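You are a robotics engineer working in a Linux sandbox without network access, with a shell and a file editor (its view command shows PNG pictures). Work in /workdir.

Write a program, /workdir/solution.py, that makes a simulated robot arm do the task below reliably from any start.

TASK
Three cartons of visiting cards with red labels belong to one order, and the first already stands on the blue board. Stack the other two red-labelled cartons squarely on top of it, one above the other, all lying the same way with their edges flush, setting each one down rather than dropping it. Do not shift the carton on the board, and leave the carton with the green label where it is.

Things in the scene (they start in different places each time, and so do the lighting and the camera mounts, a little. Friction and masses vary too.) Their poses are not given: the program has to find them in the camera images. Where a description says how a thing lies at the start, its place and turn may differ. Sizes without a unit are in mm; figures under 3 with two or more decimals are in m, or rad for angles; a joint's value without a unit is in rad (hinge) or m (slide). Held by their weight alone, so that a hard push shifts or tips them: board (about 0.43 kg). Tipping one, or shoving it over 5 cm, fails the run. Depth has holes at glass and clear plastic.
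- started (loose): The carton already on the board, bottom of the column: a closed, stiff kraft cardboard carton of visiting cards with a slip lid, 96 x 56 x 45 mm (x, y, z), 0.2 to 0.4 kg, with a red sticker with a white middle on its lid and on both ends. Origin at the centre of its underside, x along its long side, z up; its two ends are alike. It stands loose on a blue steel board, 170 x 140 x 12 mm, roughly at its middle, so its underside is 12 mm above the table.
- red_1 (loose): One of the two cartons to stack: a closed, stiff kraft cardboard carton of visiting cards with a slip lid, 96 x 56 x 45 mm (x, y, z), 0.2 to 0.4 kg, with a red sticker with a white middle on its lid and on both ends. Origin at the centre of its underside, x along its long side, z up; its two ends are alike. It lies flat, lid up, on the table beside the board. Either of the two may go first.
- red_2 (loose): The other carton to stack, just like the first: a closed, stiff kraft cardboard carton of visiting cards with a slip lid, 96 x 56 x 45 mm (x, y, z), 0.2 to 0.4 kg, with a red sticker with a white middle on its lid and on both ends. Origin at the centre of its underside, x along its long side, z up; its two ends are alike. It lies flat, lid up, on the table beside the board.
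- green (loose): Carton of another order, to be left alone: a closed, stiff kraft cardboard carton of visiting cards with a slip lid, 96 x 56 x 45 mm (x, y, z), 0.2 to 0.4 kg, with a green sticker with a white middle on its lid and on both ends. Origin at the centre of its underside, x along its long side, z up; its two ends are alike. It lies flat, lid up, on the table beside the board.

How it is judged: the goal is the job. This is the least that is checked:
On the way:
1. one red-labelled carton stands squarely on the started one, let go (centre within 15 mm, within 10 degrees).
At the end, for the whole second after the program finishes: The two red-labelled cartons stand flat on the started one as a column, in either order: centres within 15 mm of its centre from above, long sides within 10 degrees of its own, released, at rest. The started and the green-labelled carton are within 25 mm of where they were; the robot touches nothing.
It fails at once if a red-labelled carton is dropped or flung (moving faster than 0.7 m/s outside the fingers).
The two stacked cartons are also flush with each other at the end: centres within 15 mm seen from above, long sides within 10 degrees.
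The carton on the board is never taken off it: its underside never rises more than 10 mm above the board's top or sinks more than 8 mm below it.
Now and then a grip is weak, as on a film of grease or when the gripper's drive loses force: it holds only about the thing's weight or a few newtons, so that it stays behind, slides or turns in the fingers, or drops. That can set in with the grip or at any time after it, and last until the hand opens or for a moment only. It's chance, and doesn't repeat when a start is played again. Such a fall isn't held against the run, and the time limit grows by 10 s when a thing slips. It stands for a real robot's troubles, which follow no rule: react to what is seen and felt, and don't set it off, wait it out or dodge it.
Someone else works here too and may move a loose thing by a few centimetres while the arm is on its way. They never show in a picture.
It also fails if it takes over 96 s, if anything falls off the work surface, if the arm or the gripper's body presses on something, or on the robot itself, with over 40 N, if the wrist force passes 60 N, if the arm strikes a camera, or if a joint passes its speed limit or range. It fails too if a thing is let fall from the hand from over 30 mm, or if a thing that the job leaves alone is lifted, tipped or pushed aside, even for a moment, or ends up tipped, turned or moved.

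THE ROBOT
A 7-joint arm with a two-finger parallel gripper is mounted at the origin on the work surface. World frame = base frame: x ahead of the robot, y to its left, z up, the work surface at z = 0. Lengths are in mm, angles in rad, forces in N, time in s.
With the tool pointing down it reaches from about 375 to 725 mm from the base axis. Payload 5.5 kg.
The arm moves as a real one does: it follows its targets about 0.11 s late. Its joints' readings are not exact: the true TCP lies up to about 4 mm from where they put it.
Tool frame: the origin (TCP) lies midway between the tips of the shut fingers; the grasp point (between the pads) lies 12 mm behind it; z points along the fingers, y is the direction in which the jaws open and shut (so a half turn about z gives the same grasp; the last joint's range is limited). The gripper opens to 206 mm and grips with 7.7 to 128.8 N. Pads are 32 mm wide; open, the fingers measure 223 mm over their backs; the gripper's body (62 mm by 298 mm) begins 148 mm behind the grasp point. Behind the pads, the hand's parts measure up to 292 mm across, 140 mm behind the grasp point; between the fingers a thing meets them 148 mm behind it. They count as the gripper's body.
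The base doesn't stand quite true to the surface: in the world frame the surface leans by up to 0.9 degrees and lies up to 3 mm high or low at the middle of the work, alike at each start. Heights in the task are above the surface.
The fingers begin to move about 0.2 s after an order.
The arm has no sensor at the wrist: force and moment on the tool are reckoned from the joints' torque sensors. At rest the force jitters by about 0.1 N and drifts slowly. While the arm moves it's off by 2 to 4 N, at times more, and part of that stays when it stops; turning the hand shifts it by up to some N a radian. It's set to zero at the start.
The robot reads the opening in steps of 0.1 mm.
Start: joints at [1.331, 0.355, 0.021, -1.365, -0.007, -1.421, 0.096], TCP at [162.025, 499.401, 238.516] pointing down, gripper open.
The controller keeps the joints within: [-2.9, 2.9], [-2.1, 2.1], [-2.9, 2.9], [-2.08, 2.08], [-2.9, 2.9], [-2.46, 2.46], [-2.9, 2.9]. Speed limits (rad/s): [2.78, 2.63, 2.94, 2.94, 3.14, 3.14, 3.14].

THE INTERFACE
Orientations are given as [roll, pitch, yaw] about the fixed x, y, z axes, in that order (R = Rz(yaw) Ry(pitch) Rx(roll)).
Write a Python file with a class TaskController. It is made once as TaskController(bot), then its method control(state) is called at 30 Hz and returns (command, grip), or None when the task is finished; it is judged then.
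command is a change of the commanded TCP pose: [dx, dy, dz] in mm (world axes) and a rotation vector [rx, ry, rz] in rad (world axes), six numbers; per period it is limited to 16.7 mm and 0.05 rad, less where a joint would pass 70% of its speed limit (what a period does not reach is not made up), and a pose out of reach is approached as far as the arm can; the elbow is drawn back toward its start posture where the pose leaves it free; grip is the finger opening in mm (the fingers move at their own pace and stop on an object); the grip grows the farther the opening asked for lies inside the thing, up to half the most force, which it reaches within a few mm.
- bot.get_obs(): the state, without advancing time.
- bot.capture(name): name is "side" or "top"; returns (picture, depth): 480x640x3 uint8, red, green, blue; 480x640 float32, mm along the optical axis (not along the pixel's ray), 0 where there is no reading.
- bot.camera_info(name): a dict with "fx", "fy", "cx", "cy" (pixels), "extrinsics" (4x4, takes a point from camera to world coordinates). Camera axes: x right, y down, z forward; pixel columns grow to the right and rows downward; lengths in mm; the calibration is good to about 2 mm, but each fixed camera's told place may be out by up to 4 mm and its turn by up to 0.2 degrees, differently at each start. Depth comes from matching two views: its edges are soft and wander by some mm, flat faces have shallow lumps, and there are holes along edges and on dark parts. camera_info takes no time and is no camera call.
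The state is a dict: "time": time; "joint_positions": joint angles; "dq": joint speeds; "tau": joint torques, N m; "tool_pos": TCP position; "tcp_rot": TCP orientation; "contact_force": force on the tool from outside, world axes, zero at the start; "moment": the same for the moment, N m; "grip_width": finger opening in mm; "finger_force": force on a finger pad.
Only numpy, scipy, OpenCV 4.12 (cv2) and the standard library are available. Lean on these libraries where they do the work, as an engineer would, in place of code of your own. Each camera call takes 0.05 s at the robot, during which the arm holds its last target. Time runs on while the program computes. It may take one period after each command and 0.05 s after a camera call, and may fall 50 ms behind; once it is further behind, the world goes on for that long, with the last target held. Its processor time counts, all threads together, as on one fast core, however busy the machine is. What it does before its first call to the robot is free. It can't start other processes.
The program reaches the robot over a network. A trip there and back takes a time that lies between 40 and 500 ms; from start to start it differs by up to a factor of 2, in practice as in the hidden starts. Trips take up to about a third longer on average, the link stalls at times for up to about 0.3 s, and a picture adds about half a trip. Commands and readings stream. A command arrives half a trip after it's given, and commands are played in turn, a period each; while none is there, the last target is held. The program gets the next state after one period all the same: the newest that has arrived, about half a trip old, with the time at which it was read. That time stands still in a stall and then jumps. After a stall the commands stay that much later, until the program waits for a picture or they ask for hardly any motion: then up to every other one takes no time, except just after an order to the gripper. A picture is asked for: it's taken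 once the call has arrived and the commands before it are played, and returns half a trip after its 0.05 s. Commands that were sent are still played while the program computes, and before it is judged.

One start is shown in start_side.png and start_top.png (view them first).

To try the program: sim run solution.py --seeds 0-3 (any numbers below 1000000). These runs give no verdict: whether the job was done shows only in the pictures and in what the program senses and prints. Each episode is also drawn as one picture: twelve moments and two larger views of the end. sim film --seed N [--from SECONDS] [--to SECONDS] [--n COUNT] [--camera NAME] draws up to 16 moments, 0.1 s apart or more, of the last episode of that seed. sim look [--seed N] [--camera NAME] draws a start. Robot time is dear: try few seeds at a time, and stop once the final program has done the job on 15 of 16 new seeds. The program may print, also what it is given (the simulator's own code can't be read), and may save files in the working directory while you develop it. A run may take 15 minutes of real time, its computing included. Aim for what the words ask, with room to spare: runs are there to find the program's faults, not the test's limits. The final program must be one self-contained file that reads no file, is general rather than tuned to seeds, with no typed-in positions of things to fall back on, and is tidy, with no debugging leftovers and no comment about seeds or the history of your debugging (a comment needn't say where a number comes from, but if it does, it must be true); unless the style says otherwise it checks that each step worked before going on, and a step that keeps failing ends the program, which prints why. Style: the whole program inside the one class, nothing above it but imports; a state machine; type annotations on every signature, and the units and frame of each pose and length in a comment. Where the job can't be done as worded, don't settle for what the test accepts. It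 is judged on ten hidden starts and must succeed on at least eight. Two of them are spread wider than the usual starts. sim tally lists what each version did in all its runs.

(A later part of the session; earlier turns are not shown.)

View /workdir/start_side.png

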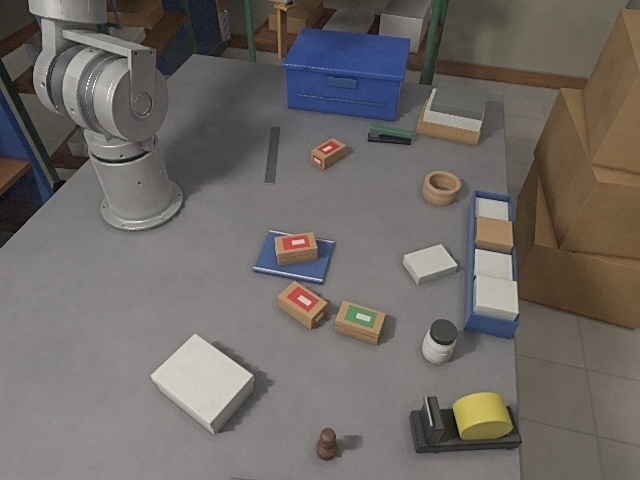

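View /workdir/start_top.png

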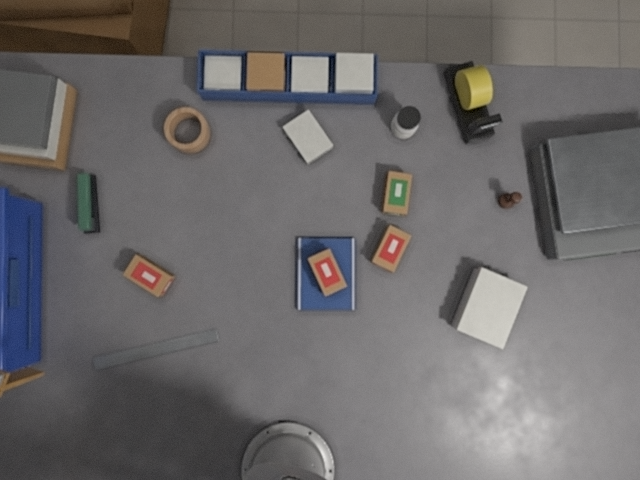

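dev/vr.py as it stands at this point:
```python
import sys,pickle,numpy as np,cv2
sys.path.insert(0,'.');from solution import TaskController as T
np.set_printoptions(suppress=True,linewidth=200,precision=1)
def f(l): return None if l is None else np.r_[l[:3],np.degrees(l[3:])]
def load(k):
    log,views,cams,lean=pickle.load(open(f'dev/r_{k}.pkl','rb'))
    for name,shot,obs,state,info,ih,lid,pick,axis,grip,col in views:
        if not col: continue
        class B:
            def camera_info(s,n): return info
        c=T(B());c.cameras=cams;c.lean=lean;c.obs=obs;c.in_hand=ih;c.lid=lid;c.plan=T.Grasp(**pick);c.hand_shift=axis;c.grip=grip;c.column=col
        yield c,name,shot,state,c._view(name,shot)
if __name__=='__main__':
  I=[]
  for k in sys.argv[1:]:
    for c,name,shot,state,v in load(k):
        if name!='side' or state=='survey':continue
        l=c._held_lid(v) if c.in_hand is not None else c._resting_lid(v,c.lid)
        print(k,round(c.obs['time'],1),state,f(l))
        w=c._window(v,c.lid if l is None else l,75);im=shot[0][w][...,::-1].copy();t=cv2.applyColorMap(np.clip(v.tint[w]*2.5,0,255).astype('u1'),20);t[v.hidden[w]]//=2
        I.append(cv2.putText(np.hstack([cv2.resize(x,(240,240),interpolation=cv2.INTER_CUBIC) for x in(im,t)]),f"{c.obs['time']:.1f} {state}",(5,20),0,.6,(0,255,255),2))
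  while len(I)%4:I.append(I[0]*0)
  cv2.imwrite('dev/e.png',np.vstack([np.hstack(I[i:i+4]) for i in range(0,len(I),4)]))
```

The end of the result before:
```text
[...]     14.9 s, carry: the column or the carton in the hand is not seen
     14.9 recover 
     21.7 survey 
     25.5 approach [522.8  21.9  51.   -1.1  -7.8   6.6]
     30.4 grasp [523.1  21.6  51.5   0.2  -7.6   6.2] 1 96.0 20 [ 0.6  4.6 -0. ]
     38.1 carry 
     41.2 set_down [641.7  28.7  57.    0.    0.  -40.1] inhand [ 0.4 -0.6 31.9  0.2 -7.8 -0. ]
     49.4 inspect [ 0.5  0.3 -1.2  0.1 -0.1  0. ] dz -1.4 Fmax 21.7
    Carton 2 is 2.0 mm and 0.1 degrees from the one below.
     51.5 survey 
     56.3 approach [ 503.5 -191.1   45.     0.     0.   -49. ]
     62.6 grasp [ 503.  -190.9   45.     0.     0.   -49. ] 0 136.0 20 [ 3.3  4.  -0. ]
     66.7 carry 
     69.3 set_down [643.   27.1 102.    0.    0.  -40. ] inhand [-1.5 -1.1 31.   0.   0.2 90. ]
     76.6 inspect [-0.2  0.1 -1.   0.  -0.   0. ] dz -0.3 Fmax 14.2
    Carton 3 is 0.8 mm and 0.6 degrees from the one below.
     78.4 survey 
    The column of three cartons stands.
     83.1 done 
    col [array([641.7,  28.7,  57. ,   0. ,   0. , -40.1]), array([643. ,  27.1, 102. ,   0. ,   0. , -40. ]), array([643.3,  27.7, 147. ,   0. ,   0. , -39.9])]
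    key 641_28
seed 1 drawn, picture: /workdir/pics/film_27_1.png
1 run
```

```bash
cd /workdir; cat > dev/b.py <<'E'
import sys;sys.path.insert(0,'dev')
from vr import *
I=[]
for c,name,shot,state,v in load('641_28'):
    if c.obs['time']<42:
        print(round(c.obs['time'],1),name,state,f(c._resting_lid(v,np.array([630,28,57,0,0,-.7]))),c.plan.room)
        if c.obs['time']>14:
            w=c._window(v,np.array([580,28,57,0,0,0]),170);I.append(cv2.resize(shot[0][w][...,::-1],(450,450),interpolation=cv2.INTER_CUBIC))
while len(I)%4:I.append(I[0]*0)
cv2.imwrite('dev/e.png',np.vstack([np.hstack(I[i:i+4]) for i in range(0,len(I),4)]))
log=pickle.load(open('dev/r_641_28.pkl','rb'))[0]
for i,(s,p,g,n) in enumerate(log):
    if 33<s['time']<39 and i%4==0: print(n,round(s['time'],2),p[:3],s['contact_force'],g,s['grip_width'],round(s['finger_force'],1))
E
python3 dev/b.py
```

View /workdir/dev/e.png

```text
0.0 top survey [630.4  28.3  57.    0.    0.  -39.6] 0.0
0.0 side survey [630.4  28.3  57.    0.    0.  -39.7] 0.0
4.8 side approach [630.4  28.3  57.    0.    0.  -39.8] 16.580947895322268
7.3 side grasp [630.4  28.3  57.    0.    0.  -39.9] 16.991721356865227
12.4 side carry [630.3  28.3  57.    0.    0.  -39.7] 16.991721356865227
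14.9 side carry [630.3  28.3  57.    0.    0.  -39.8] 16.991721356865227
25.5 top survey [641.7  28.9  57.    0.    0.  -40.2] 16.991721356865227
25.5 side survey [641.7  28.7  57.    0.    0.  -40.1] 16.991721356865227
30.4 side approach [641.7  28.9  57.    0.    0.  -40.3] 20.0
32.9 side grasp [641.8  28.8  57.    0.    0.  -40.3] 20.0
41.2 side carry [641.7  28.7  57.    0.    0.  -40.1] 20.0
grasp 33.37 [525.   21.8  58.6] [-4.7  0.4  0.2] 96.0 95.979 0.0
grasp 33.5 [525.   21.8  58. ] [-5.   0.5  0.3] 96.0 95.979 0.0
grasp 33.63 [525.   21.8  57.3] [-4.9  0.2  0.5] 96.0 95.979 0.0
grasp 33.76 [525.   21.8  56.6] [-4.5  0.3  0.4] 96.0 95.979 0.0
grasp 33.89 [525.   21.8  56. ] [-4.6  0.3  0.5] 96.0 95.979 0.0
grasp 34.02 [525.   21.8  55.3] [-4.4  0.2  0.6] 96.0 95.979 0.0
grasp 34.16 [525.   21.8  54.6] [-4.4  0.3  0.8] 96.0 95.979 0.0
grasp 34.3 [525.   21.8  54. ] [-4.4  0.   1. ] 96.0 95.979 0.0
grasp 34.42 [525.   21.8  53.3] [-4.5 -0.   1.2] 96.0 95.979 0.0
grasp 34.55 [525.   21.8  52.6] [-4.5  0.   1.4] 96.0 95.979 0.0
grasp 34.7 [525.   21.8  52. ] [-4.5 -0.   1.5] 96.0 95.979 0.0
grasp 34.83 [525.   21.8  51.3] [-4.3 -0.1  1.3] 96.0 95.979 0.0
grasp 34.97 [525.   21.8  50.6] [-4.2 -0.2  1.6] 96.0 95.979 0.0
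grasp 35.09 [525.   21.8  50. ] [-4.   0.2  1.8] 96.0 95.979 0.0
grasp 35.23 [525.   21.8  49.3] [-4.1  0.4  2. ] 96.0 95.979 0.0
grasp 35.37 [525.   21.8  48.6] [-4.3  0.2  1.8] 96.0 95.979 0.0
grasp 35.5 [525.   21.8  48. ] [-4.3  0.2  2. ] 96.0 95.979 0.0
grasp 35.62 [525.   21.8  47.3] [-4.3  0.1  1.7] 96.0 95.979 0.0
grasp 35.76 [525.   21.8  46.6] [-4.4  0.2  2. ] 96.0 95.979 0.0
grasp 35.9 [525.   21.8  46. ] [-4.4  0.4  2.1] 96.0 95.979 0.0
grasp 36.02 [525.   21.8  45.3] [-4.5  0.3  2.3] 96.0 95.979 0.0
grasp 36.16 [525.   21.8  44.6] [-4.5  0.3  2. ] 96.0 95.979 0.0
grasp 36.29 [525.   21.8  44. ] [-4.7  0.6  2.3] 96.0 95.979 0.0
grasp 36.41 [525.   21.8  43.5] [-4.5  0.3  2.1] 96.0 95.979 0.0
grasp 36.55 [525.   21.8  43.5] [-4.5  0.3  1.7] 96.0 95.979 0.0
grasp 36.7 [525.   21.8  42.1] [-4.3  0.1  1.7] 96.0 95.979 0.0
grasp 36.83 [525.   21.8  34.2] [-4.3 -0.   1.8] 96.0 95.979 0.0
grasp 36.98 [525.   21.8  25.3] [-4.5 -0.   2.8] 96.0 95.979 0.0
grasp 37.1 [525.   21.8  22.5] [-3.9  0.3  2.2] 96.0 95.979 0.0
grasp 37.24 [525.   21.8  22.5] [-3.3 -0.1  0.1] 96.0 95.979 0.0
grasp 37.37 [525.   21.8  22.5] [-3.1  0.5 -0.1] 96.0 95.979 0.0
grasp 37.48 [525.   21.8  22.5] [-2.9  0.4  0.3] 46.0 95.979 0.0
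grasp 37.59 [525.   21.8  22.5] [-2.9  0.5  0.5] 46.0 95.979 0.0
grasp 37.76 [525.   21.8  22.5] [-2.8  0.3  0.4] 46.0 95.979 0.0
grasp 37.88 [525.   21.8  22.5] [-2.9  0.3  0.4] 46.0 85.6 0.0
grasp 38.02 [525.   21.8  22.5] [-3.3  0.7 -1.6] 46.0 55.64 64.4
carry 38.17 [525.   21.8  24.1] [-2.8  0.5 -3.2] 46.0 55.64 64.4
carry 38.3 [525.   21.8  35.2] [-2.6  0.3 -3.6] 46.0 55.64 64.4
carry 38.43 [525.   21.8  52.6] [-3.2 -0.4 -4.9] 46.0 55.64 64.4
carry 38.57 [525.   21.8  71.2] [-3.   0.7 -6.3] 46.0 55.64 64.4
carry 38.7 [525.   21.8  86.1] [-3.3  0.9 -3.7] 46.0 55.64 64.4
carry 38.82 [525.   21.8  92.2] [-2.9  1.  -3.3] 46.0 55.64 64.4
carry 38.92 [525.   22.2  92.2] [-2.8  0.3 -3.2] 46.0 55.64 64.4
carry 38.92 [524.9  23.3  92.2] [-2.8  0.3 -3.2] 46.0 55.64 64.4
```

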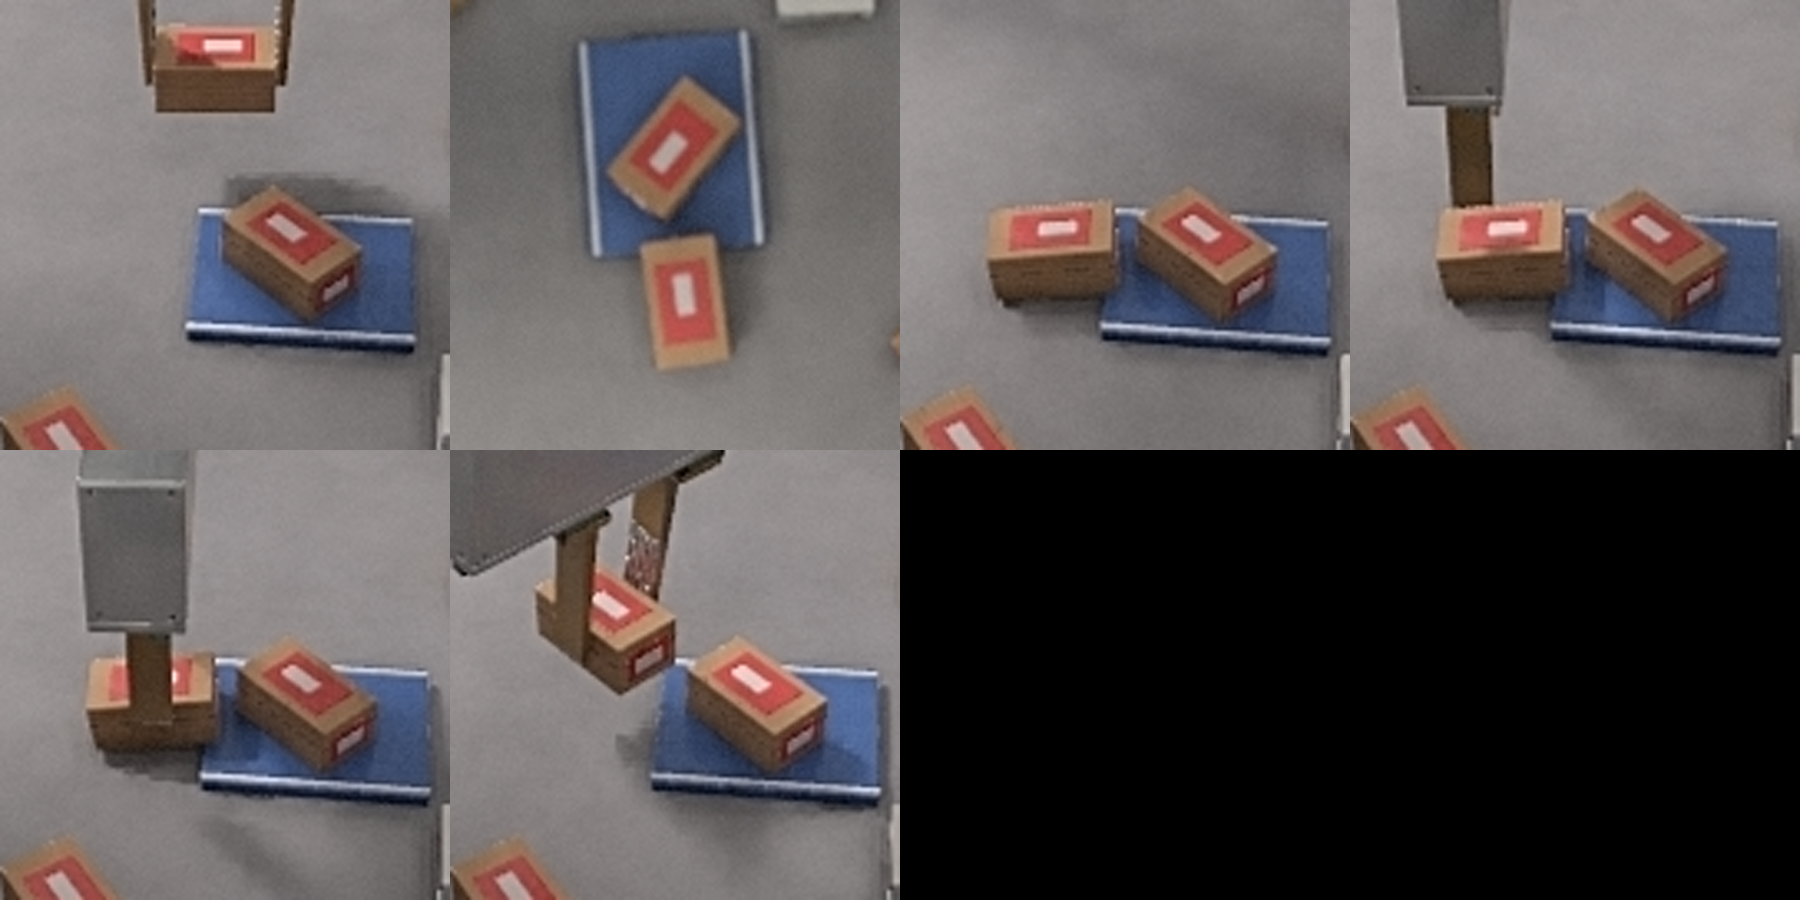

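```bash
cd /workdir; sed -n 1,345p solution.py; awk 'length>120{print FILENAME": "FNR": "length}' solution.py
```

```bash
cd /workdir; sed -n '346,$p' solution.py
```

```text
import itertools
from dataclasses import dataclass
from typing import Any, Generator, Optional

import cv2
import numpy as np
from scipy import ndimage
from scipy.optimize import least_squares
from scipy.spatial.transform import Rotation


class TaskController:
    """Stacks the two loose red-labelled cartons on the one that stands on the board.

    State machine, one round per carton:

        survey -> approach -> grasp -> carry -> set_down -> inspect -> survey ... -> done
                                |                  ^           |
                                +-- (on column) ---+           +-> grasp (if not flush)

    A failed check leads to recover and from there to survey. Each state is a generator that
    yields one command per period and returns the name of the next state.

    Lengths are in mm, angles in rad, forces in N, times in s. A pose is [x, y, z, roll, pitch,
    yaw] in the table frame: the world frame, leaned so that z is the height above the surface.
    A lid pose is the centre of a carton's lid, x along its long side, z up. A hand pose is the
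    TCP with z pointing up the fingers and the jaws moving along y.
    """

    Steps = Generator[np.ndarray, None, Any]

    class Fault(Exception):
        """A step did not work."""

    @dataclass
    class Grasp:
        """A way to take hold of a carton."""
        axis: int         # lid axis that is gripped: 0 the length, 1 the width
        hand: np.ndarray  # hand pose
        opening: float    # mm, on the way in
        room: float       # mm, least clearance of a finger on the way in

    @dataclass
    class View:
        """One picture, with the camera's place in the table frame."""
        intrinsics: np.ndarray  # 3x3, pixels
        camera: np.ndarray      # 4x4, camera frame to table frame, mm
        tint: np.ndarray        # per pixel: high on red; near zero on kraft, white and grey
        detail: np.ndarray      # per pixel: fine changes of brightness, which shadows hardly touch
        red: np.ndarray         # per pixel: true on a red sticker
        points: np.ndarray      # per pixel: xyz in the table frame, mm; NaN without depth
        hidden: np.ndarray      # per pixel: true where the hand may be in the way

    PERIOD = 1 / 30                        # s
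    ADJUST_UNTIL = (42.0, 74.0)            # s, per carton: later there is no time for fine adjustment
    LAST_SURVEY = 85.0                     # s: later there is no time for a second check of the column
    MAX_FAULTS = 4                         # per state
    MAX_ADJUSTMENTS = 2                    # per carton

    CARTON = np.array([96.0, 56.0, 45.0])  # mm, lid frame
    STICKER = np.array([61.3, 39.5])       # mm, lid frame, centred on the lid
    PATCH = np.array([31.5, 15.2])         # mm, lid frame, the sticker's white middle
    PATCH_SHIFT = 6.0                      # mm from the lid's centre, toward either end
    COLOUR_BLUR = 1.9                      # pixels, sigma of the cameras' colour blur
    BOARD = 12.0                           # mm, thickness
    BODY = np.array([62.0, 298.0])         # mm, hand frame: the gripper's body along x and y
    REACH = (375.0, 725.0)                 # mm from the base axis
    MIDDLE = np.array([550.0, 0.0, 0.0])   # mm, world and table frame: middle of the reach
    LEVER = np.array([1, 1, 1, 200, 200, 200])  # mm per mm and per rad, to compare poses
    WRIST_TURN = 2.2                       # rad, hand yaw allowed either side of the arm's azimuth

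    TRAVEL_HEIGHT = 190.0                  # mm, table frame: empty fingertips clear a full column
    CLEARANCE = 20.0                       # mm between the hand or its load and what it passes over
    ASIDE = (0.0, 30.0, 60.0, 90.0, 130.0)  # mm that the hand may stand aside to let the camera see
    TOUCH = 5.0                            # N of support that count as contact
    SQUEEZE = 10.0                         # mm, opening asked for inside the carton
    FLUSH = (3.0, np.radians(3.5))         # mm and rad, lid to lid: no adjustment below this
    ACCEPTED = (6.0, np.radians(6.0))      # mm and rad, lid to lid: the most that may remain

    def __init__(self, bot: Any) -> None:
        self.bot = bot
        self.obs: dict = {}
        self.stale = 0                          # periods since the readings last advanced
        self.lean = Rotation.identity()         # table frame to world frame, about MIDDLE
        self.cameras: dict = {}                 # name: (4x4 camera to table frame in mm, depth scale)
        self.hand_shift = np.zeros(3)           # mm, table frame: the hand as seen less as read
        self.cmd = np.zeros(6)                  # commanded hand pose
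        self.park = np.zeros(6)                 # hand pose clear of both cameras' views
        self.grip = 206.0                       # mm, commanded opening
        self.column: list = []                  # lid poses of the finished cartons, bottom first
        self.clutter = np.empty((0, 3))         # mm, table frame: points on all but the chosen carton
        self.lid = np.zeros(6)                  # lid pose of the chosen carton where it last rested
        self.plan = self.Grasp(1, np.zeros(6), self.grip, 0.0)
        self.in_hand: Optional[np.ndarray] = None  # 4x4, lid frame to hand frame, while holding
        self.adjustments = 0
        self.faults: list = []                  # the states that have failed, in order
        self.states = {"calibrate": self._calibrate, "survey": self._survey,
                       "approach": self._approach, "grasp": self._grasp, "carry": self._carry,
                       "set_down": self._set_down, "inspect": self._inspect,
                       "recover": self._recover}
        self.state = "calibrate"
        self.steps = self._calibrate()

    def control(self, state: dict) -> Optional[tuple]:
        self.stale = self.stale + 1 if state["time"] == self.obs.get("time") else 0
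        self.obs = state
        while True:
            try:
                return next(self.steps), self.grip
            except StopIteration as finished:
                self.state = finished.value
            except self.Fault as fault:
                print(f"{state['time']:.1f} s, {self.state}: {fault}")
                self.faults.append(self.state)
                if self.faults.count(self.state) >= self.MAX_FAULTS:
                    print(f"Giving up: {self.state} keeps failing ({fault}).")
                    return None
                self.state = "recover" if self.column else "calibrate"
            if self.state == "done":
                print("The column of three cartons stands.")
                return None
            self.steps = self.states[self.state]()

    # ------------------------------------------------------------------ states

    def _calibrate(self) -> Steps:
        """Levels both cameras on the table, makes them agree and finds the started carton."""
        self.cameras, self.lean = {}, Rotation.identity()
        yield np.zeros(6)
        lids, leans = [], []
        for name in ("top", "side"):
            shot = self.bot.capture(name)
            leans.append(self._level_camera(name, shot))
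            lids.append(self._find_lids(self._view(name, shot)))
        gaps = [top[:2] - side[:2] for top, side in itertools.product(*lids) if self._offset(top, side)[0] < 25]
        started = [lid for lid in lids[0] + lids[1] if self._level(lid) == 1][:1]
        if not gaps or not started:
            raise self.Fault("the carton on the board is not seen")
        gap = np.median(gaps, axis=0)  # mm, table frame
        self.cameras["top"][0][:2, 3] -= gap / 2
        self.cameras["side"][0][:2, 3] += gap / 2
        self.lean = Rotation.concatenate(leans).mean()
        self.column = started
        self.cmd = self._hand()
        self.park = self.cmd.copy()
        return "survey"

    def _survey(self) -> Steps:
        """Looks with the arm aside, checks the column and chooses the next carton."""
        yield from self._travel(self.park)
        view = self._look("top")
        lids = self._find_lids(self._look("side"), tuple(self._find_lids(view)))
        points = self._raised_points(view)
        near = [lid for lid in lids if self._level(lid) >= 1 and self._offset(lid, self.column[-1])[0] < 55]
        if not near:
            raise self.Fault("the column is not seen")
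        top = max(near, key=lambda lid: (self._level(lid), -self._offset(lid, self.column[-1])[0]))
        below = self.column[:self._level(top) - 1]
        if self._level(top) > len(self.column) or (below and self._is_bared(below[-1], top, points)):
            self.column, self.lid = below, top
        else:
            self.column = below + [top]
            if len(self.column) == 3:
                return "done"
            loose = [lid for lid in lids if self._offset(lid, top)[0] > 50]
            if not loose:
                raise self.Fault("no loose red-labelled carton lies lid up")
            # The one with more room goes first, or else the one nearer the parked hand.
            self.lid = max(loose, key=lambda lid: (min(self._plan_grasp(lid, points).room, 12), lid[1]))
            self.adjustments = 0
        self.clutter = self._without(points, self.lid)
        return "approach"

    def _approach(self) -> Steps:
        """Goes to the carton, and looks again until it is still where the hand expects it."""
        self.plan = self._plan_grasp(self.lid, self.clutter)
        for _ in range(4):
            planned = self.plan
            self.grip = planned.opening
            above = self._at_height(planned.hand, self._safe_height(planned.hand, planned.hand, 120.0))
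            goal = self._viewpoint(self.lid, above, above, self.ASIDE)
            yield from self._travel(goal)
            view = self._look("side")
            lid = self._resting_lid(view, self.lid)
            if lid is None:
                raise self.Fault("the carton is no longer seen")
            self._register_hand(view)
            distance, turn = self._offset(lid, self.lid)
            fresh = self._raised_points(view)
            self.clutter = self._without(np.vstack([self.clutter, fresh[fresh[:, 2] < goal[2] - 10]]), lid)
            self.lid, self.plan = lid, self._plan_grasp(lid, self.clutter, planned.axis)
            if distance < 10 and turn < 0.15 and self.plan.axis == planned.axis:
                if self.plan.room < 0:
                    raise self.Fault("there is no room for the fingers")
                return "grasp"
        raise self.Fault("the carton keeps moving")

    def _grasp(self) -> Steps:
        """Lowers the fingers past the lid, by feel if in doubt, shuts them and checks the grip."""
        pick, width, self.grip = self.plan.hand, self.CARTON[self.plan.axis], self.plan.opening
        yield from self._move(self._at_height(pick, self.cmd[2]), settle=False)
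        yield from self._move(self._at_height(pick, self.lid[2] + 8))
        lid = self._resting_lid(self._look("side"), self.lid)
        if lid is not None and self._offset(lid, self.lid)[0] > 6:
            self.lid = lid
            return "approach"
        if (lid is None or self.plan.room < 10) and (yield from self._descend(self.lid[2] - 8, 5.0)):
            raise self.Fault("a finger landed on something")
        yield from self._move(pick, speed=80.0)
        for _ in range(2):
            yield from self._set_grip(width - self.SQUEEZE)
            opening, force = self.obs["grip_width"], self.obs["finger_force"]
            if abs(opening - width) < 4 and force > 30:
                lid = self._resting_lid(self._look("side"), self.lid) if self._on_column() else None
                self.in_hand = self._in_hand(self.lid if lid is None else lid)
                return "set_down" if self._on_column() else "carry"
            yield from self._set_grip(self.plan.opening)
        raise self.Fault(f"the grip is not sound ({opening:.0f} mm, {force:.0f} N)")

    def _carry(self) -> Steps:
        """Brings the carton beside the column, then measures both in one picture."""
        over = self._hand_over_column(0.0)
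        beside = self._viewpoint(self.column[-1], self._hand_over_column(self.CLEARANCE), self.cmd, (115.0, 150.0))
        hang = over[2] - self.column[-1][2]  # mm from the TCP down to the carton's underside
        height = max(self._safe_height(self.cmd, beside, 70.0) + hang, beside[2])
        yield from self._move(self._at_height(self.cmd, height), speed=150.0, settle=False)
        yield from self._move(self._at_height(beside, height), speed=250.0)
        for attempt in range(2):
            if attempt:
                yield from self._move(self._clear_view_of_load())
            view = self._look("side")
            support, held = self._resting_lid(view, self.column[-1]), self._held_lid(view)
            if support is not None and held is not None:
                if self._within(support, self.column[-1], self.FLUSH):
                    support[5] = self.column[-1][5]  # measured earlier without the arm's shadow
                self.column[-1], self.in_hand = support, self._in_hand(held)
                return "set_down"
        raise self.Fault("the column or the carton in the hand is not seen")

    def _set_down(self) -> Steps:
        """Lines the carton up over the column by sight, creeps down until it touches and lets go."""
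        gaps = (4.0,) if self._on_column() else (self.CLEARANCE, 6.0)  # mm under the carton
        over = self._hand_over_column(gaps[0])
        height = max(self.cmd[2], over[2])
        yield from self._move(self._at_height(self.cmd, height), settle=False)
        yield from self._move(self._at_height(over, height), speed=200.0, settle=False)
        for gap in gaps:
            yield from self._move(self._hand_over_column(gap), speed=60.0)
            held = None if self._on_column() else self._held_lid(self._look("side"))
            if held is not None:
                self.in_hand = self._in_hand(held)
        error = self._hand_over_column(gaps[-1]) - self._hand()
        yield from self._move(self.cmd + error, speed=60.0, settle=np.linalg.norm(error * self.LEVER) > 4)
        lid_goal = self._next_lid()
        if not (yield from self._descend(self._hand_over_column(-5.0)[2], 3.0)):
            held = self._held_lid(self._look("side"))
            if held is None or held[2] > lid_goal[2] + 4:
                raise self.Fault("the carton does not rest on the column")
        yield from self._release()
        self.lid = lid_goal
        return "inspect"

    def _inspect(self) -> Steps:
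        """Draws the hand back and checks that the carton stands flush on the one below."""
        above = self._at_height(self.cmd, self.lid[2] + self.CLEARANCE)
        yield from self._move(above, speed=120.0, settle=False)
        above[3:5] = 0.0
        yield from self._move(self._viewpoint(self.lid, above, above, self.ASIDE))
        lid = self._resting_lid(self._look("side"), self.lid)
        if lid is None or self._level(lid) != len(self.column) + 1:
            raise self.Fault("the carton is not seen on the column")
        distance, turn = self._offset(lid, self.column[-1])
        print(f"Carton {len(self.column) + 1} is {distance:.1f} mm and "
              f"{np.degrees(turn):.1f} degrees from the one below.")
        time_to_spare = self.obs["time"] < self.ADJUST_UNTIL[len(self.column) - 1]
        may_adjust = time_to_spare and self.adjustments < self.MAX_ADJUSTMENTS
        if self._within(lid, self._next_lid(), self.FLUSH if may_adjust else self.ACCEPTED):
            self.column.append(lid)
            return "done" if len(self.column) == 3 and self.obs["time"] > self.LAST_SURVEY else "survey"
        self.adjustments += 1
        if self.adjustments > self.MAX_ADJUSTMENTS:
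            raise self.Fault("the carton does not stand flush")
        self.lid, self.plan = lid, self._plan_grasp(lid, self.clutter, self.plan.axis)
        return "grasp"

    def _recover(self) -> Steps:
        """Frees the hand: a carton still held is measured anew, or else put back."""
        yield from self._settle()
        self.cmd = self._hand()
        if self.in_hand is not None and not self._holding():
            self.in_hand = None
        if self.in_hand is not None:
            if self.faults[-1] == "set_down":
                return "carry"
            yield from self._put_back()
        yield from self._move(self._at_height(self.cmd, max(self.cmd[2], self.TRAVEL_HEIGHT)), settle=False)
        return "survey"

    def _put_back(self) -> Steps:
        """Sets the held carton down by touch where it was picked up, however it hangs."""
        pick = self.plan.hand
        hang = self.CARTON[0] / 2  # mm, about the most that it can hang below the TCP
        height = max(self.cmd[2], self._safe_height(self.cmd, pick, 70.0) + hang)
        yield from self._move(self._at_height(self.cmd, height), settle=False)
        yield from self._move(self._at_height(pick, height), speed=250.0, settle=False)
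        yield from self._move(self._at_height(pick, self.lid[2] - self.CARTON[2] + hang + 5))
        yield from self._descend(pick[2] - 4, 5.0)
        yield from self._release()

    # ------------------------------------------------------------------ planning

    def _plan_grasp(self, lid: np.ndarray, points: np.ndarray, favoured: Optional[int] = None) -> Grasp:
        """The grasp that best combines room for the fingers, depth and a clear view on the column.

        `points` (mm, table frame) are the obstacles. A `favoured` axis is kept unless it is clearly worse.
        """
        points = self._without(points, lid)
        points = points[np.linalg.norm(points[:, :2] - lid[:2], axis=1) < 200]
        centre = self._apply(self._matrix(lid), np.array([0, 0, -self.CARTON[2] / 3]))
        sight = self.cameras["side"][0][:2, 3] - self.column[-1][:2]
        options = []
        for axis, depth in itertools.product((0, 1), (29.0, 19.0)):  # mm, fingertips below the lid
            quarter = (1 - axis) * np.pi / 2
            yaw = self._wrist_yaw(lid[5] + quarter, centre)
            hand = np.array([centre[0], centre[1], lid[2] - depth, 0.0, 0.0, yaw])
            x, y, z = np.abs(self._local(hand, points)).T
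            if np.any((z > 135) & (x < 45) & (y < 165) & (points[:, 2] > hand[2])):
                continue
            in_the_way = points[:, 2] > hand[2] - 8
            # How squarely the side camera will see between the fingers on the column, 0 to 1.
            seen = abs(np.cos(self.column[-1][5] + quarter - np.arctan2(sight[1], sight[0])))
            for play in np.arange(6.0, 22.0, 2.0):  # mm between each pad and the carton
                inner = self.CARTON[axis] / 2 + play
                gaps = np.hypot(np.maximum(x - 16, 0), np.maximum(y - inner - 10, 0))[in_the_way]
                room = min(play, gaps.min(initial=np.inf) - 4)
                merit = min(room, 14) + 0.1 * room + 6 * seen + 0.3 * depth + 4 * (axis == favoured)
                score = merit if room >= 4 else room
                options.append((score, self.Grasp(axis, hand, 2 * inner, room)))
        if not options:
            raise self.Fault("there is no room for the hand")
        return max(options, key=lambda option: option[0])[1]

    def _viewpoint(self, lid: np.ndarray, around: np.ndarray, start: np.ndarray, radii: tuple) -> np.ndarray:
        """Hand pose at one of the radii (mm) from `around`, near `start`, that leaves `lid` in sight."""
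        eye = self.cameras["side"][0][:3, 3]
```

```text
        grid = np.array(list(itertools.product(np.linspace(-42, 42, 7), np.linspace(-26, 26, 5), [0])))
        targets = self._apply(self._matrix(lid), grid)
        towards = (eye - targets) / np.linalg.norm(eye - targets, axis=1, keepdims=True)
        rays = targets[:, None] + towards[:, None] * np.arange(0.0, 500.0, 8.0)[:, None]
        boxes = self._hand_boxes(self.grip)
        if self.in_hand is not None:
            boxes.append((np.array([-55.0, -55.0, -25.0]), np.array([55.0, 55.0, 35.0])))
        options = []
        for radius, bearing in itertools.product(radii, np.arange(0, 2 * np.pi, np.pi / 6)):
            hand = around + [radius * np.cos(bearing), radius * np.sin(bearing), 0, 0, 0, 0]
            if radius and not self.REACH[0] < np.hypot(*hand[:2]) < self.REACH[1] - 25:
                continue
            hand[2] = max(hand[2], self._safe_height(hand, hand, 80.0))
            local = self._local(hand, rays)
            blocked = np.any([((local > low) & (local < high)).all(-1).any(-1) for low, high in boxes], axis=0)
            options.append((600 * blocked.mean() + np.linalg.norm(hand[:3] - start[:3]), hand))
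        return min(options, key=lambda option: option[0])[1]

    def _clear_view_of_load(self) -> np.ndarray:
        """Hand pose beside the column from which the side camera looks between the fingers."""
        sight = self.cameras["side"][0][:2, 3] - self.cmd[:2]
        hand = np.r_[self.column[-1][:2], self.cmd[2:]]
        hand[5] = self._wrist_yaw(np.arctan2(sight[1], sight[0]), hand)
        return self._viewpoint(self.column[-1], hand, self.cmd, (160.0,))

    def _safe_height(self, start: np.ndarray, goal: np.ndarray, radius: float) -> float:
        """Height (mm, table frame) that clears everything within `radius` mm of the hand's path."""
        path = self._path(start, goal, np.linspace(0, 1, 1 if start is goal else 12))[:, :2]
        highest = self.CARTON[2]
        lids = np.array([self.column[-1][:3], self.lid[:3]])
        for points, reach in ((self.clutter, radius), (lids, radius + self.CARTON[0] / 2)):
            near = np.linalg.norm(points[:, None, :2] - path, axis=2).min(axis=1) < reach
            highest = points[near, 2].max(initial=highest)
        return highest + self.CLEARANCE

    def _next_lid(self) -> np.ndarray:
        """Lid pose for the next carton: on the column, centred on the cartons that are in line."""
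        top = self.column[-1]
        centre = np.mean([lid[:2] for lid in self.column if self._within(lid, top, self.ACCEPTED)], axis=0)
        return np.r_[centre, top[2] + self.CARTON[2], 0.0, 0.0, top[5]]

    def _hand_over_column(self, gap: float) -> np.ndarray:
        """Hand pose that holds the carton squarely `gap` mm above the column, either end first."""
        to_lid = np.linalg.inv(self.in_hand)
        hands = [self._pose(self._matrix(self._next_lid() + [0, 0, gap, 0, 0, turn]) @ to_lid) for turn in (0, np.pi)]
        yaw = self._wrist_yaw(hands[0][5], hands[0])
        return np.r_[max(hands, key=lambda hand: np.cos(hand[5] - yaw))[:5], yaw]

    def _wrist_yaw(self, yaw: float, place: np.ndarray) -> float:
        """`yaw` or its half turn: within the wrist's range at `place`, and with the least turning."""
        azimuth = np.arctan2(place[1], place[0])
        now = self.cmd[5] - np.arctan2(self.cmd[1], self.cmd[0])
        turn = now + self._wrap(yaw - azimuth - now, np.pi)
        already_there = abs(azimuth + turn - self.cmd[5]) < 0.15
        return azimuth + (turn if abs(turn) < self.WRIST_TURN + 0.2 * already_there else self._wrap(turn, np.pi))

    # ------------------------------------------------------------------ motion

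    def _travel(self, goal: np.ndarray) -> Steps:
        """Moves the empty hand to `goal` over whatever stands between."""
        if np.linalg.norm(goal[:3] - self.cmd[:3]) < 1 and abs(goal[5] - self.cmd[5]) < 0.01:
            return
        height = self._safe_height(self.cmd, goal, 130.0) + 10
        yield from self._move(self._at_height(self.cmd, max(self.cmd[2], height)), settle=False)
        yield from self._move(self._at_height(goal, max(goal[2], height)), settle=False)
        yield from self._move(goal)

    def _move(self, goal: np.ndarray, speed: float = 380.0, settle: bool = True) -> Steps:
        """Moves smoothly to the hand pose `goal` at up to `speed` mm/s."""
        start, force = self.cmd.copy(), self.obs["contact_force"].copy()
        samples = self._path(start, goal, np.linspace(0, 1, 10))
        length = np.linalg.norm(np.diff(samples[:, :3], axis=0), axis=1).sum()
        turn = np.linalg.norm(goal[3:] - start[3:])
        if length > 0.1 or turn > 0.001:
            duration = 1.5 * max(length / speed, turn / 1.25, np.sqrt(length / 450), np.sqrt(turn / 3))
            t = np.linspace(0, 1, int(duration / self.PERIOD) + 3)[1:]
            for pose in self._path(start, goal, t * t * (3 - 2 * t)):
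                yield self._command(pose)
                self._check_load()
                if np.linalg.norm(self.obs["contact_force"]) > np.linalg.norm(force) + 20:
                    raise self.Fault("the hand met something")
        if settle:
            yield from self._settle()
            self._check_load()
            error = self._hand() - goal
            if np.linalg.norm(error[:3]) > 3 or np.linalg.norm(error[3:]) > 0.01:
                self.cmd = self._hand()
                yield from self._move(goal, speed, settle=False)
                yield from self._settle()
                if np.linalg.norm(self._hand()[:3] - goal[:3]) > 6:
                    raise self.Fault("the arm does not reach its goal")

    def _descend(self, floor: float, speed: float) -> Steps:
        """Sinks at `speed` mm/s to height `floor`; stops and returns True on contact."""
        free = self.obs["contact_force"][2]
        waited = 0
        while self.obs["contact_force"][2] < free + self.TOUCH:
            self._check_load()
            waited += self.cmd[2] <= floor and not self.stale
            if waited > 6:
                return False
            step = 0.0 if self.stale > 2 else speed * self.PERIOD
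            yield self._command(self._at_height(self.cmd, max(self.cmd[2] - step, floor)))
        yield self._command(self._at_height(self.cmd, max(self.cmd[2], self._hand()[2] + 0.5)))
        return True

    def _settle(self) -> Steps:
        """Holds the target until the readings show the arm at rest."""
        recent = []
        while True:
            yield np.zeros(6)
            if self.stale:
                continue
            recent.append(self._hand())
            still = len(recent) > 4 and np.linalg.norm((recent[-1] - recent[-4]) * self.LEVER) < 0.4
            arrived = np.linalg.norm((recent[-1] - self.cmd) * self.LEVER) < 3
            if (still and (arrived or len(recent) > 20)) or len(recent) > 60:
                return

    def _set_grip(self, opening: float) -> Steps:
        """Orders an opening (mm) and waits until the fingers have moved and stopped."""
        self.grip, before, widths = opening, self.obs["grip_width"], []
        while len(widths) < 50:
            yield np.zeros(6)
            if not self.stale:
                widths.append(self.obs["grip_width"])
            if len(widths) > 4 and abs(widths[-1] - before) > 3 and np.ptp(widths[-4:]) < 0.6:
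                return

    def _release(self) -> Steps:
        self.in_hand = None
        opening = self.CARTON[self.plan.axis] + 24
        yield from self._set_grip(opening)
        if self.obs["grip_width"] < opening - 6:
            raise self.Fault("the fingers do not open")

    def _holding(self) -> bool:
        return self.obs["grip_width"] > self.CARTON[self.plan.axis] - self.SQUEEZE / 2

    def _check_load(self) -> None:
        if self.in_hand is not None and not self._holding():
            raise self.Fault("the carton slipped out of the fingers")

    def _command(self, pose: np.ndarray) -> np.ndarray:
        """The step (mm and rotation vector, world axes) that takes the target to a hand pose."""
        turn = Rotation.from_euler("xyz", pose[3:]) * Rotation.from_euler("xyz", self.cmd[3:]).inv()
        step = self.lean.apply([pose[:3] - self.cmd[:3], turn.as_rotvec()]).ravel()
        self.cmd = pose.copy()
        return step

    def _hand(self) -> np.ndarray:
        """The hand pose as last read."""
        place = self.lean.inv().apply(self.obs["tool_pos"] - self.MIDDLE) + self.MIDDLE + self.hand_shift
        turn = self.lean.inv() * Rotation.from_euler("xyz", self.obs["tcp_rot"])
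        pose = np.r_[place, (turn * Rotation.from_euler("x", np.pi)).as_euler("xyz")]
        pose[5] = self.cmd[5] + self._wrap(pose[5] - self.cmd[5], 2 * np.pi)
        return pose

    # ------------------------------------------------------------------ vision

    def _level_camera(self, name: str, shot: tuple) -> Rotation:
        """Stores a camera pose that puts the table at z = 0 and returns the lean it saw."""
        camera = np.array(self.bot.camera_info(name)["extrinsics"], dtype=float)
        self.cameras[name] = (camera, 1.0)
        points = self._view(name, shot).points[::3, ::3].reshape(-1, 3) - self.MIDDLE
        points = points[(np.abs(points) < [250, 450, 20]).all(axis=1)]
        design, plane = np.c_[points[:, :2], np.ones(len(points))], np.array([0, 0, np.median(points[:, 2])])
        for gate in (8.0, 5.0, 4.0):  # mm
            flat = np.abs(design @ plane - points[:, 2]) < gate
            plane = np.linalg.lstsq(design[flat], points[flat, 2], rcond=None)[0]
        lean = Rotation.from_rotvec([plane[1], -plane[0], 0.0])
        # The table's seeming height is put down half to the depth's scale, half to the camera's place.
        scale = 1 + plane[2] / 2 / camera[2, 3]
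        camera[:3, :3] = lean.inv().as_matrix() @ camera[:3, :3]
        camera[:3, 3] = lean.inv().apply(camera[:3, 3] - self.MIDDLE - [0, 0, plane[2] / 2]) + self.MIDDLE
        self.cameras[name] = (camera, scale)
        return lean

    def _look(self, name: str) -> View:
        return self._view(name, self.bot.capture(name))

    def _view(self, name: str, shot: tuple) -> View:
        info, (camera, scale) = self.bot.camera_info(name), self.cameras[name]
        intrinsics = np.array([[info["fx"], 0, info["cx"]], [0, info["fy"], info["cy"]], [0, 0, 1]])
        red, green, blue = cv2.split(shot[0].astype(np.float32))
        tint = red - 2 * green + np.minimum(blue, green)
        # Glare and shade weaken the tint, so the threshold follows its local peak.
        is_red = tint > np.maximum(cv2.dilate(tint, np.ones((7, 7), np.uint8)) / 2, 18)
        detail = self._fine_detail(np.log(0.3 * red + 0.59 * green + 0.11 * blue + 10))
        depth = cv2.medianBlur(shot[1], 3) * np.float32(scale)
        depth[depth <= 0] = np.nan
        rows, columns = np.indices(depth.shape, dtype=np.float32)
        to_table = np.c_[camera[:3, :3] @ np.linalg.inv(intrinsics), camera[:3, 3]]
        points = cv2.transform(cv2.merge([columns * depth, rows * depth, depth]), to_table)
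        view = self.View(intrinsics, camera, tint, detail, is_red, points, np.zeros(depth.shape, np.uint8))
        hand, boxes = self._hand(), self._hand_boxes(self.obs["grip_width"])
        if self.grip < self.CARTON[self.plan.axis]:  # shut on a carton: the far finger is behind its lid
            del boxes[int(self._local(hand, camera[:3, 3])[1] > 0)]
        for low, high in boxes:
            corners = self._apply(self._matrix(hand), np.array(list(itertools.product(*zip(low, high)))))
            outline = cv2.convexHull(np.round(self._project(view, corners)).astype(np.int32))
            cv2.fillConvexPoly(view.hidden, outline, 1)
        view.hidden = view.hidden.astype(bool)
        return view

    def _hand_boxes(self, opening: float) -> list:
        """Fingers, body and wrist as (low, high) corners in the hand frame, mm, with a margin."""
        inner = opening / 2
        return [(np.array(low), np.array(high)) for low, high in (
            ((-21, inner - 4, -4), (21, inner + 16, 160)), ((-21, -inner - 16, -4), (21, 4 - inner, 160)),
            ((-37, -155, 152), (37, 155, 285)), ((-50, -50, 285), (50, 50, 450)))]

    def _register_hand(self, view: View) -> None:
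        """Corrects the hand's reading sideways by fitting the gripper's body to the depth."""
        hand = self._hand()
        window = self._window(view, hand + [0, 0, 215, 0, 0, 0], 200.0)
        points = self._local(hand, view.points[window][::2, ::2].reshape(-1, 3))
        walls = points[(np.abs(points - [0, 0, 215]) < [50, 168, 40]).all(axis=1), :2]
        if len(walls) < 200:
            return
        fit = least_squares(lambda shift: np.r_[(np.abs(walls - shift) - self.BODY / 2).max(axis=1), shift],
                            np.zeros(2), loss="cauchy", f_scale=2.0)
        facing = np.abs(self._local(hand, view.camera[:3, 3])[:2]) > self.BODY / 2 + 120
        shift = self._matrix(hand)[:3, :2] @ (fit.x * facing)
        if np.linalg.norm(self.hand_shift + shift) < 15:
            self.hand_shift += shift
            self.cmd[:3] += shift

    def _raised_points(self, view: View) -> np.ndarray:
        """Points (mm, table frame) on the tops of the things within reach, the hand left out."""
        height = cv2.medianBlur(np.nan_to_num(view.points[..., 2]), 5)
        smooth = cv2.morphologyEx(height, cv2.MORPH_GRADIENT, np.ones((3, 3), np.uint8)) < 14
        keep = smooth & ~view.hidden & (height > 8) & (height < 220) & (view.points[..., 0] > 200)
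        points = np.dstack([view.points[..., :2], height])[::2, ::2][keep[::2, ::2]]
        return points[np.hypot(points[:, 0], points[:, 1]) < self.REACH[1] + 150]

    def _find_lids(self, view: View, known: tuple = ()) -> list:
        """The `known` lid poses and those of all other red-labelled cartons that show their lid."""
        radius = np.hypot(view.points[..., 0], view.points[..., 1])
        red = view.red & (view.points[..., 2] > 35) & (radius < self.REACH[1] + 50)
        labels, _ = ndimage.label(red)
        lids = list(known)
        for label, window in enumerate(ndimage.find_objects(labels), 1):
            points = view.points[window][labels[window] == label]
            if len(points) < 60:
                continue
            middle = np.median(points, axis=0)
            if all(np.linalg.norm(middle - other[:3]) > 35 for other in lids):
                lid = self._resting_lid(view, np.r_[middle, 0, 0, 0], 20.0)
                if lid is not None:
                    lids.append(lid)
        return lids

    def _resting_lid(self, view: View, guess: np.ndarray, radius: float = 56.0) -> Optional[np.ndarray]:
        """Lid pose of a carton lying within `radius` mm of `guess` and at about its height."""
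        turns = [[0, 0, yaw] for yaw in guess[5] + np.radians(np.arange(-90, 90, 5))]
        start = self._match(view, guess, turns, radius, 10.0)
        if start is None:
            return None
        heights = self.CARTON[2] + np.r_[0, self.BOARD + self.CARTON[2] * np.arange(3)]
        height = heights[np.argmin(np.abs(heights - start[2]))]
        if abs(height - start[2]) < 6:
            ray = start[:3] - view.camera[:3, 3]
            flat = np.r_[start[:3] + ray * (height - start[2]) / ray[2], start[3:]]
            lid = self._refine(view, flat, np.array([50, 50, 0, 0, 0, 1]))
            if lid is not None:
                return lid
        lid = self._refine(view, start, np.array([50, 50, 20, 0.1, 0.1, 1]))
        return lid if lid is not None and np.hypot(*lid[3:5]) < np.radians(35) else None

    def _held_lid(self, view: View) -> Optional[np.ndarray]:
        """Lid pose of the carton in the hand, which may have slid or turned about the jaws' axis."""
        hand = self._hand()
        guess = self._pose(self._matrix(hand) @ self.in_hand)
        guess[5] = hand[5] + (1 - self.plan.axis) * np.pi / 2
        tilt = np.eye(3)[self.plan.axis]  # roll for a grip on the length, pitch for one on the width
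        turns = [tilt * angle + [0, 0, guess[5]] for angle in np.radians(np.arange(-42, 43, 7))]
        start = self._match(view, guess, turns, 30.0, 32.0)
        if start is None:
            return None
        lid = self._refine(view, start, np.r_[50, 50, 20, 0.3 * tilt[:2], 0])
        # A tilt that lowers an edge by less than 3.5 mm cannot be told from glare and shadows.
        if lid is not None and np.hypot(*lid[3:5]) * self.CARTON[1 - self.plan.axis] / 2 < 3.5:
            return self._refine(view, lid * [1, 1, 1, 0, 0, 1], np.array([50, 50, 20, 0, 0, 0]))
        return lid

    def _match(self, view: View, guess: np.ndarray, turns: list, radius: float, band: float) -> Optional[np.ndarray]:
        """Rough lid pose by template matching: within `radius` mm of `guess`, `band` mm of its height."""
        window = self._window(view, guess, radius + 60)
        points, seen = view.points[window], ~view.hidden[window]
        red = view.red[window] & seen & (np.abs(points[..., 2] - guess[2]) < band)
        near = points[red & (np.linalg.norm(points[..., :2] - guess[:2], axis=-1) < radius + 15)]
        if len(near) < 15:
            return None
        anchor = np.r_[guess[:2], np.percentile(near[:, 2], 60)]
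        evidence = np.dstack([red, seen & ~red]).astype(np.float32)
        cell = 2.0  # mm
        half = self.CARTON[:2] / 2
        y, x = np.abs(np.mgrid[-half[1]:half[1] + 1:cell, -half[0]:half[0] + 1:cell])
        sticker = (x < self.STICKER[0] / 2) & (y < self.STICKER[1] / 2)
        frame = sticker & ~((x < 23) & (y < 8))  # the white patch may lie toward either end
        template = np.dstack([1.0 * frame - ~sticker, -1.0 * frame]).astype(np.float32)
        y, x = np.mgrid[-half[1] - radius:half[1] + radius + 1:cell, -half[0] - radius:half[0] + radius + 1:cell]
        grid, corner = np.dstack([x, y, 0 * x]), [window[1].start, window[0].start]
        options = []
        for turn in turns:
            plane = self._matrix(np.r_[anchor, turn])
            pixels = (self._project(view, self._apply(plane, grid)) - corner).astype(np.float32)
            scores = cv2.matchTemplate(cv2.remap(evidence, pixels, None, cv2.INTER_LINEAR), template, cv2.TM_CCORR)
            _, score, _, (column, row) = cv2.minMaxLoc(scores)
            centre = self._apply(plane, np.array([column * cell - radius, row * cell - radius, 0]))
            options.append((score, np.r_[centre, turn]))
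        return max(options, key=lambda option: option[0])[1]

    def _refine(self, view: View, start: np.ndarray, freedom: np.ndarray) -> Optional[np.ndarray]:
        """Fits a blurred sticker to the picture and a plane to the depth, or gives None if it fits badly.

        Each value of the lid pose may stray from `start` by about its `freedom` (mm, rad; 0 fixes it).
        """
        window = self._window(view, start, 55.0)
        tint, points, hidden = view.tint[window], view.points[window], view.hidden[window]
        if min(tint.shape) < 10:
            return None
        rows, columns = np.indices(tint.shape)
        pixels = np.dstack([columns + window[1].start, rows + window[0].start, np.ones(tint.shape)])
        rays = pixels @ (view.camera[:3, :3] @ np.linalg.inv(view.intrinsics)).T
        uncovered = ~ndimage.binary_erosion(hidden, iterations=2, border_value=1)
        clear = ~ndimage.binary_dilation(hidden)
        free = freedom > 0

        def on_lid(lid: np.ndarray) -> np.ndarray:
            """Where each pixel's ray meets the lid's plane, mm, lid frame."""
            axes = self._matrix(lid)[:3, :3]
            eye, sights = (view.camera[:3, 3] - lid[:3]) @ axes, rays @ axes
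            return eye[:2] - sights[..., :2] * (eye[2] / sights[..., 2:])

        spots = on_lid(start)
        pixel_size = np.hypot(*np.gradient(spots, axis=(0, 1)))  # mm along lid x and y
        used = (np.abs(spots) < [40, 24]).all(axis=-1) & clear
        inside = (np.abs(spots) < self.STICKER / 2).all(axis=-1)
        if np.sum(inside & clear) < max(0.2 * inside.sum(), 25):
            return None
        face = points[(np.abs(self._local(start, points)) < [38, 20, 14]).all(axis=-1) & clear]
        ramps = np.c_[np.ones(used.sum()), spots[used] / 40]

        def misfits(lid: np.ndarray, patch: float) -> tuple:
            """Model less picture in tint and in detail; contrasts may vary linearly across the lid."""
            spots = on_lid(lid)
            outer, white = (np.clip((size / 2 - np.abs(spots - [shift, 0])) / pixel_size + 0.5, 0, 1).prod(axis=-1)
                            for size, shift in ((self.STICKER, 0.0), (self.PATCH, patch)))
            colour = cv2.GaussianBlur((outer - white) * uncovered, (0, 0), self.COLOUR_BLUR)[used, None]
            edges = np.hstack([self._fine_detail(shape)[used, None] * ramps for shape in (outer, white)])
            return tuple(design @ np.linalg.lstsq(design, seen, rcond=None)[0] - seen for design, seen in (
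                (np.c_[colour * ramps, ramps[:, 0]], tint[used]), (edges, view.detail[window][used])))

        def residuals(values: np.ndarray, patch: float) -> np.ndarray:
            lid = start.copy()
            lid[free] += values * scale
            colour, edges = misfits(lid, patch)
            return np.r_[colour / 16, 0.8 * np.arcsinh(edges / 0.02),
                         self._local(lid, face)[:, 2] * 1.6 / np.sqrt(max(len(face), 1)),
                         values * scale / freedom[free]]

        scale = np.array([1, 1, 1, 0.02, 0.02, 0.02])[free]  # mm and rad per unit of the solver
        fits = {patch: least_squares(residuals, np.zeros(free.sum()), args=(patch,), method="lm",
                                     xtol=1e-2, ftol=1e-3, max_nfev=60)
                for patch in (-self.PATCH_SHIFT, self.PATCH_SHIFT)}
        patch = min(fits, key=lambda shift: fits[shift].cost)
        lid = start.copy()
        lid[free] += fits[patch].x * scale
        contrast = np.median(tint[inside & used]) - np.median(tint[~inside & used])
        off_plane = np.median(np.abs(self._local(lid, face)[:, 2])) if len(face) else np.inf
        if contrast < 8 or off_plane > 6 or misfits(lid, patch)[0].std() > 0.35 * tint[used].std():
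            return None
        return lid

    @staticmethod
    def _fine_detail(image: np.ndarray) -> np.ndarray:
        return cv2.GaussianBlur(image, (5, 5), 0.7) - cv2.GaussianBlur(image, (7, 7), 1.2)

    def _window(self, view: View, pose: np.ndarray, radius: float) -> tuple:
        """Row and column slices of the picture that hold everything within `radius` mm of a pose."""
        column, row = self._project(view, pose[:3])
        half = radius * view.intrinsics[0, 0] / ((pose[:3] - view.camera[:3, 3]) @ view.camera[:3, 2])
        return tuple(slice(max(int(middle - half), 0), max(int(middle + half) + 1, 1)) for middle in (row, column))

    # ------------------------------------------------------------------ geometry

    def _level(self, lid: np.ndarray) -> int:
        """Place in a column on the board that a lid's height stands for; 0 on the table."""
        if lid[2] < self.CARTON[2] + self.BOARD / 2:
            return 0
        return int(round((lid[2] - self.BOARD) / self.CARTON[2]))

    def _offset(self, lid: np.ndarray, other: np.ndarray) -> tuple:
        """Distance (mm) and turn (rad) between two lids, seen from above."""
        return np.linalg.norm(lid[:2] - other[:2]), abs(self._wrap(lid[5] - other[5], np.pi))

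    def _within(self, lid: np.ndarray, other: np.ndarray, limits: tuple) -> bool:
        return bool(np.all(np.less(self._offset(lid, other), limits)))

    def _on_column(self) -> bool:
        """Whether the chosen carton already lies on the column and only needs straightening."""
        return self._level(self.lid) > len(self.column) and self._offset(self.lid, self.column[-1])[0] < 55

    def _is_bared(self, lower: np.ndarray, upper: np.ndarray, points: np.ndarray) -> bool:
        """Whether the upper lid is out of line with the lower one, and `points` show the ledge."""
        ledge = (np.abs(self._local(lower, points)) < [*self.CARTON[:2] / 2, 8]).all(axis=1)
        return not self._within(upper, lower, self.ACCEPTED) and ledge.sum() >= 5

    def _without(self, points: np.ndarray, lid: np.ndarray) -> np.ndarray:
        """The points that do not lie on, under or right beside a carton."""
        return points[(np.abs(self._local(lid, points)[:, :2]) > self.CARTON[:2] / 2 + 8).any(axis=1)]

    def _in_hand(self, lid: np.ndarray) -> np.ndarray:
        """Lid frame to hand frame for a gripped carton, which the pads hold square to the jaws."""
        hand = self._hand()
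        square = np.r_[lid[:5], lid[5] - self._wrap(lid[5] - hand[5], np.pi / 2)]
        return np.linalg.inv(self._matrix(hand)) @ self._matrix(square)

    def _local(self, pose: np.ndarray, points: np.ndarray) -> np.ndarray:
        """Table-frame points in the frame of a pose, mm."""
        return (points - pose[:3]) @ self._matrix(pose)[:3, :3]

    @staticmethod
    def _project(view: View, points: np.ndarray) -> np.ndarray:
        """Pixels (column, row) of table-frame points."""
        pixels = (points - view.camera[:3, 3]) @ (view.camera[:3, :3] @ view.intrinsics.T)
        return pixels[..., :2] / pixels[..., 2:]

    @staticmethod
    def _path(start: np.ndarray, goal: np.ndarray, shares: np.ndarray) -> np.ndarray:
        """Poses at the given shares of the way, on an arc about the robot's base."""
        first, last = (np.r_[np.hypot(p[0], p[1]), np.arctan2(p[1], p[0]), p[2:]] for p in (start, goal))
        polar = first + np.outer(shares, last - first)
        return np.c_[polar[:, 0] * np.cos(polar[:, 1]), polar[:, 0] * np.sin(polar[:, 1]), polar[:, 2:]]

    @staticmethod
    def _at_height(pose: np.ndarray, height: float) -> np.ndarray:
        return np.r_[pose[:2], height, pose[3:]]

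    @staticmethod
    def _matrix(pose: np.ndarray) -> np.ndarray:
        matrix = np.eye(4)
        matrix[:3, :3], matrix[:3, 3] = Rotation.from_euler("xyz", pose[3:]).as_matrix(), pose[:3]
        return matrix

    @staticmethod
    def _pose(matrix: np.ndarray) -> np.ndarray:
        return np.r_[matrix[:3, 3], Rotation.from_matrix(matrix[:3, :3]).as_euler("xyz")]

    @staticmethod
    def _apply(matrix: np.ndarray, points: np.ndarray) -> np.ndarray:
        return points @ matrix[:3, :3].T + matrix[:3, 3]

    @staticmethod
    def _wrap(angle: float, period: float) -> float:
        return (angle + period / 2) % period - period / 2
```

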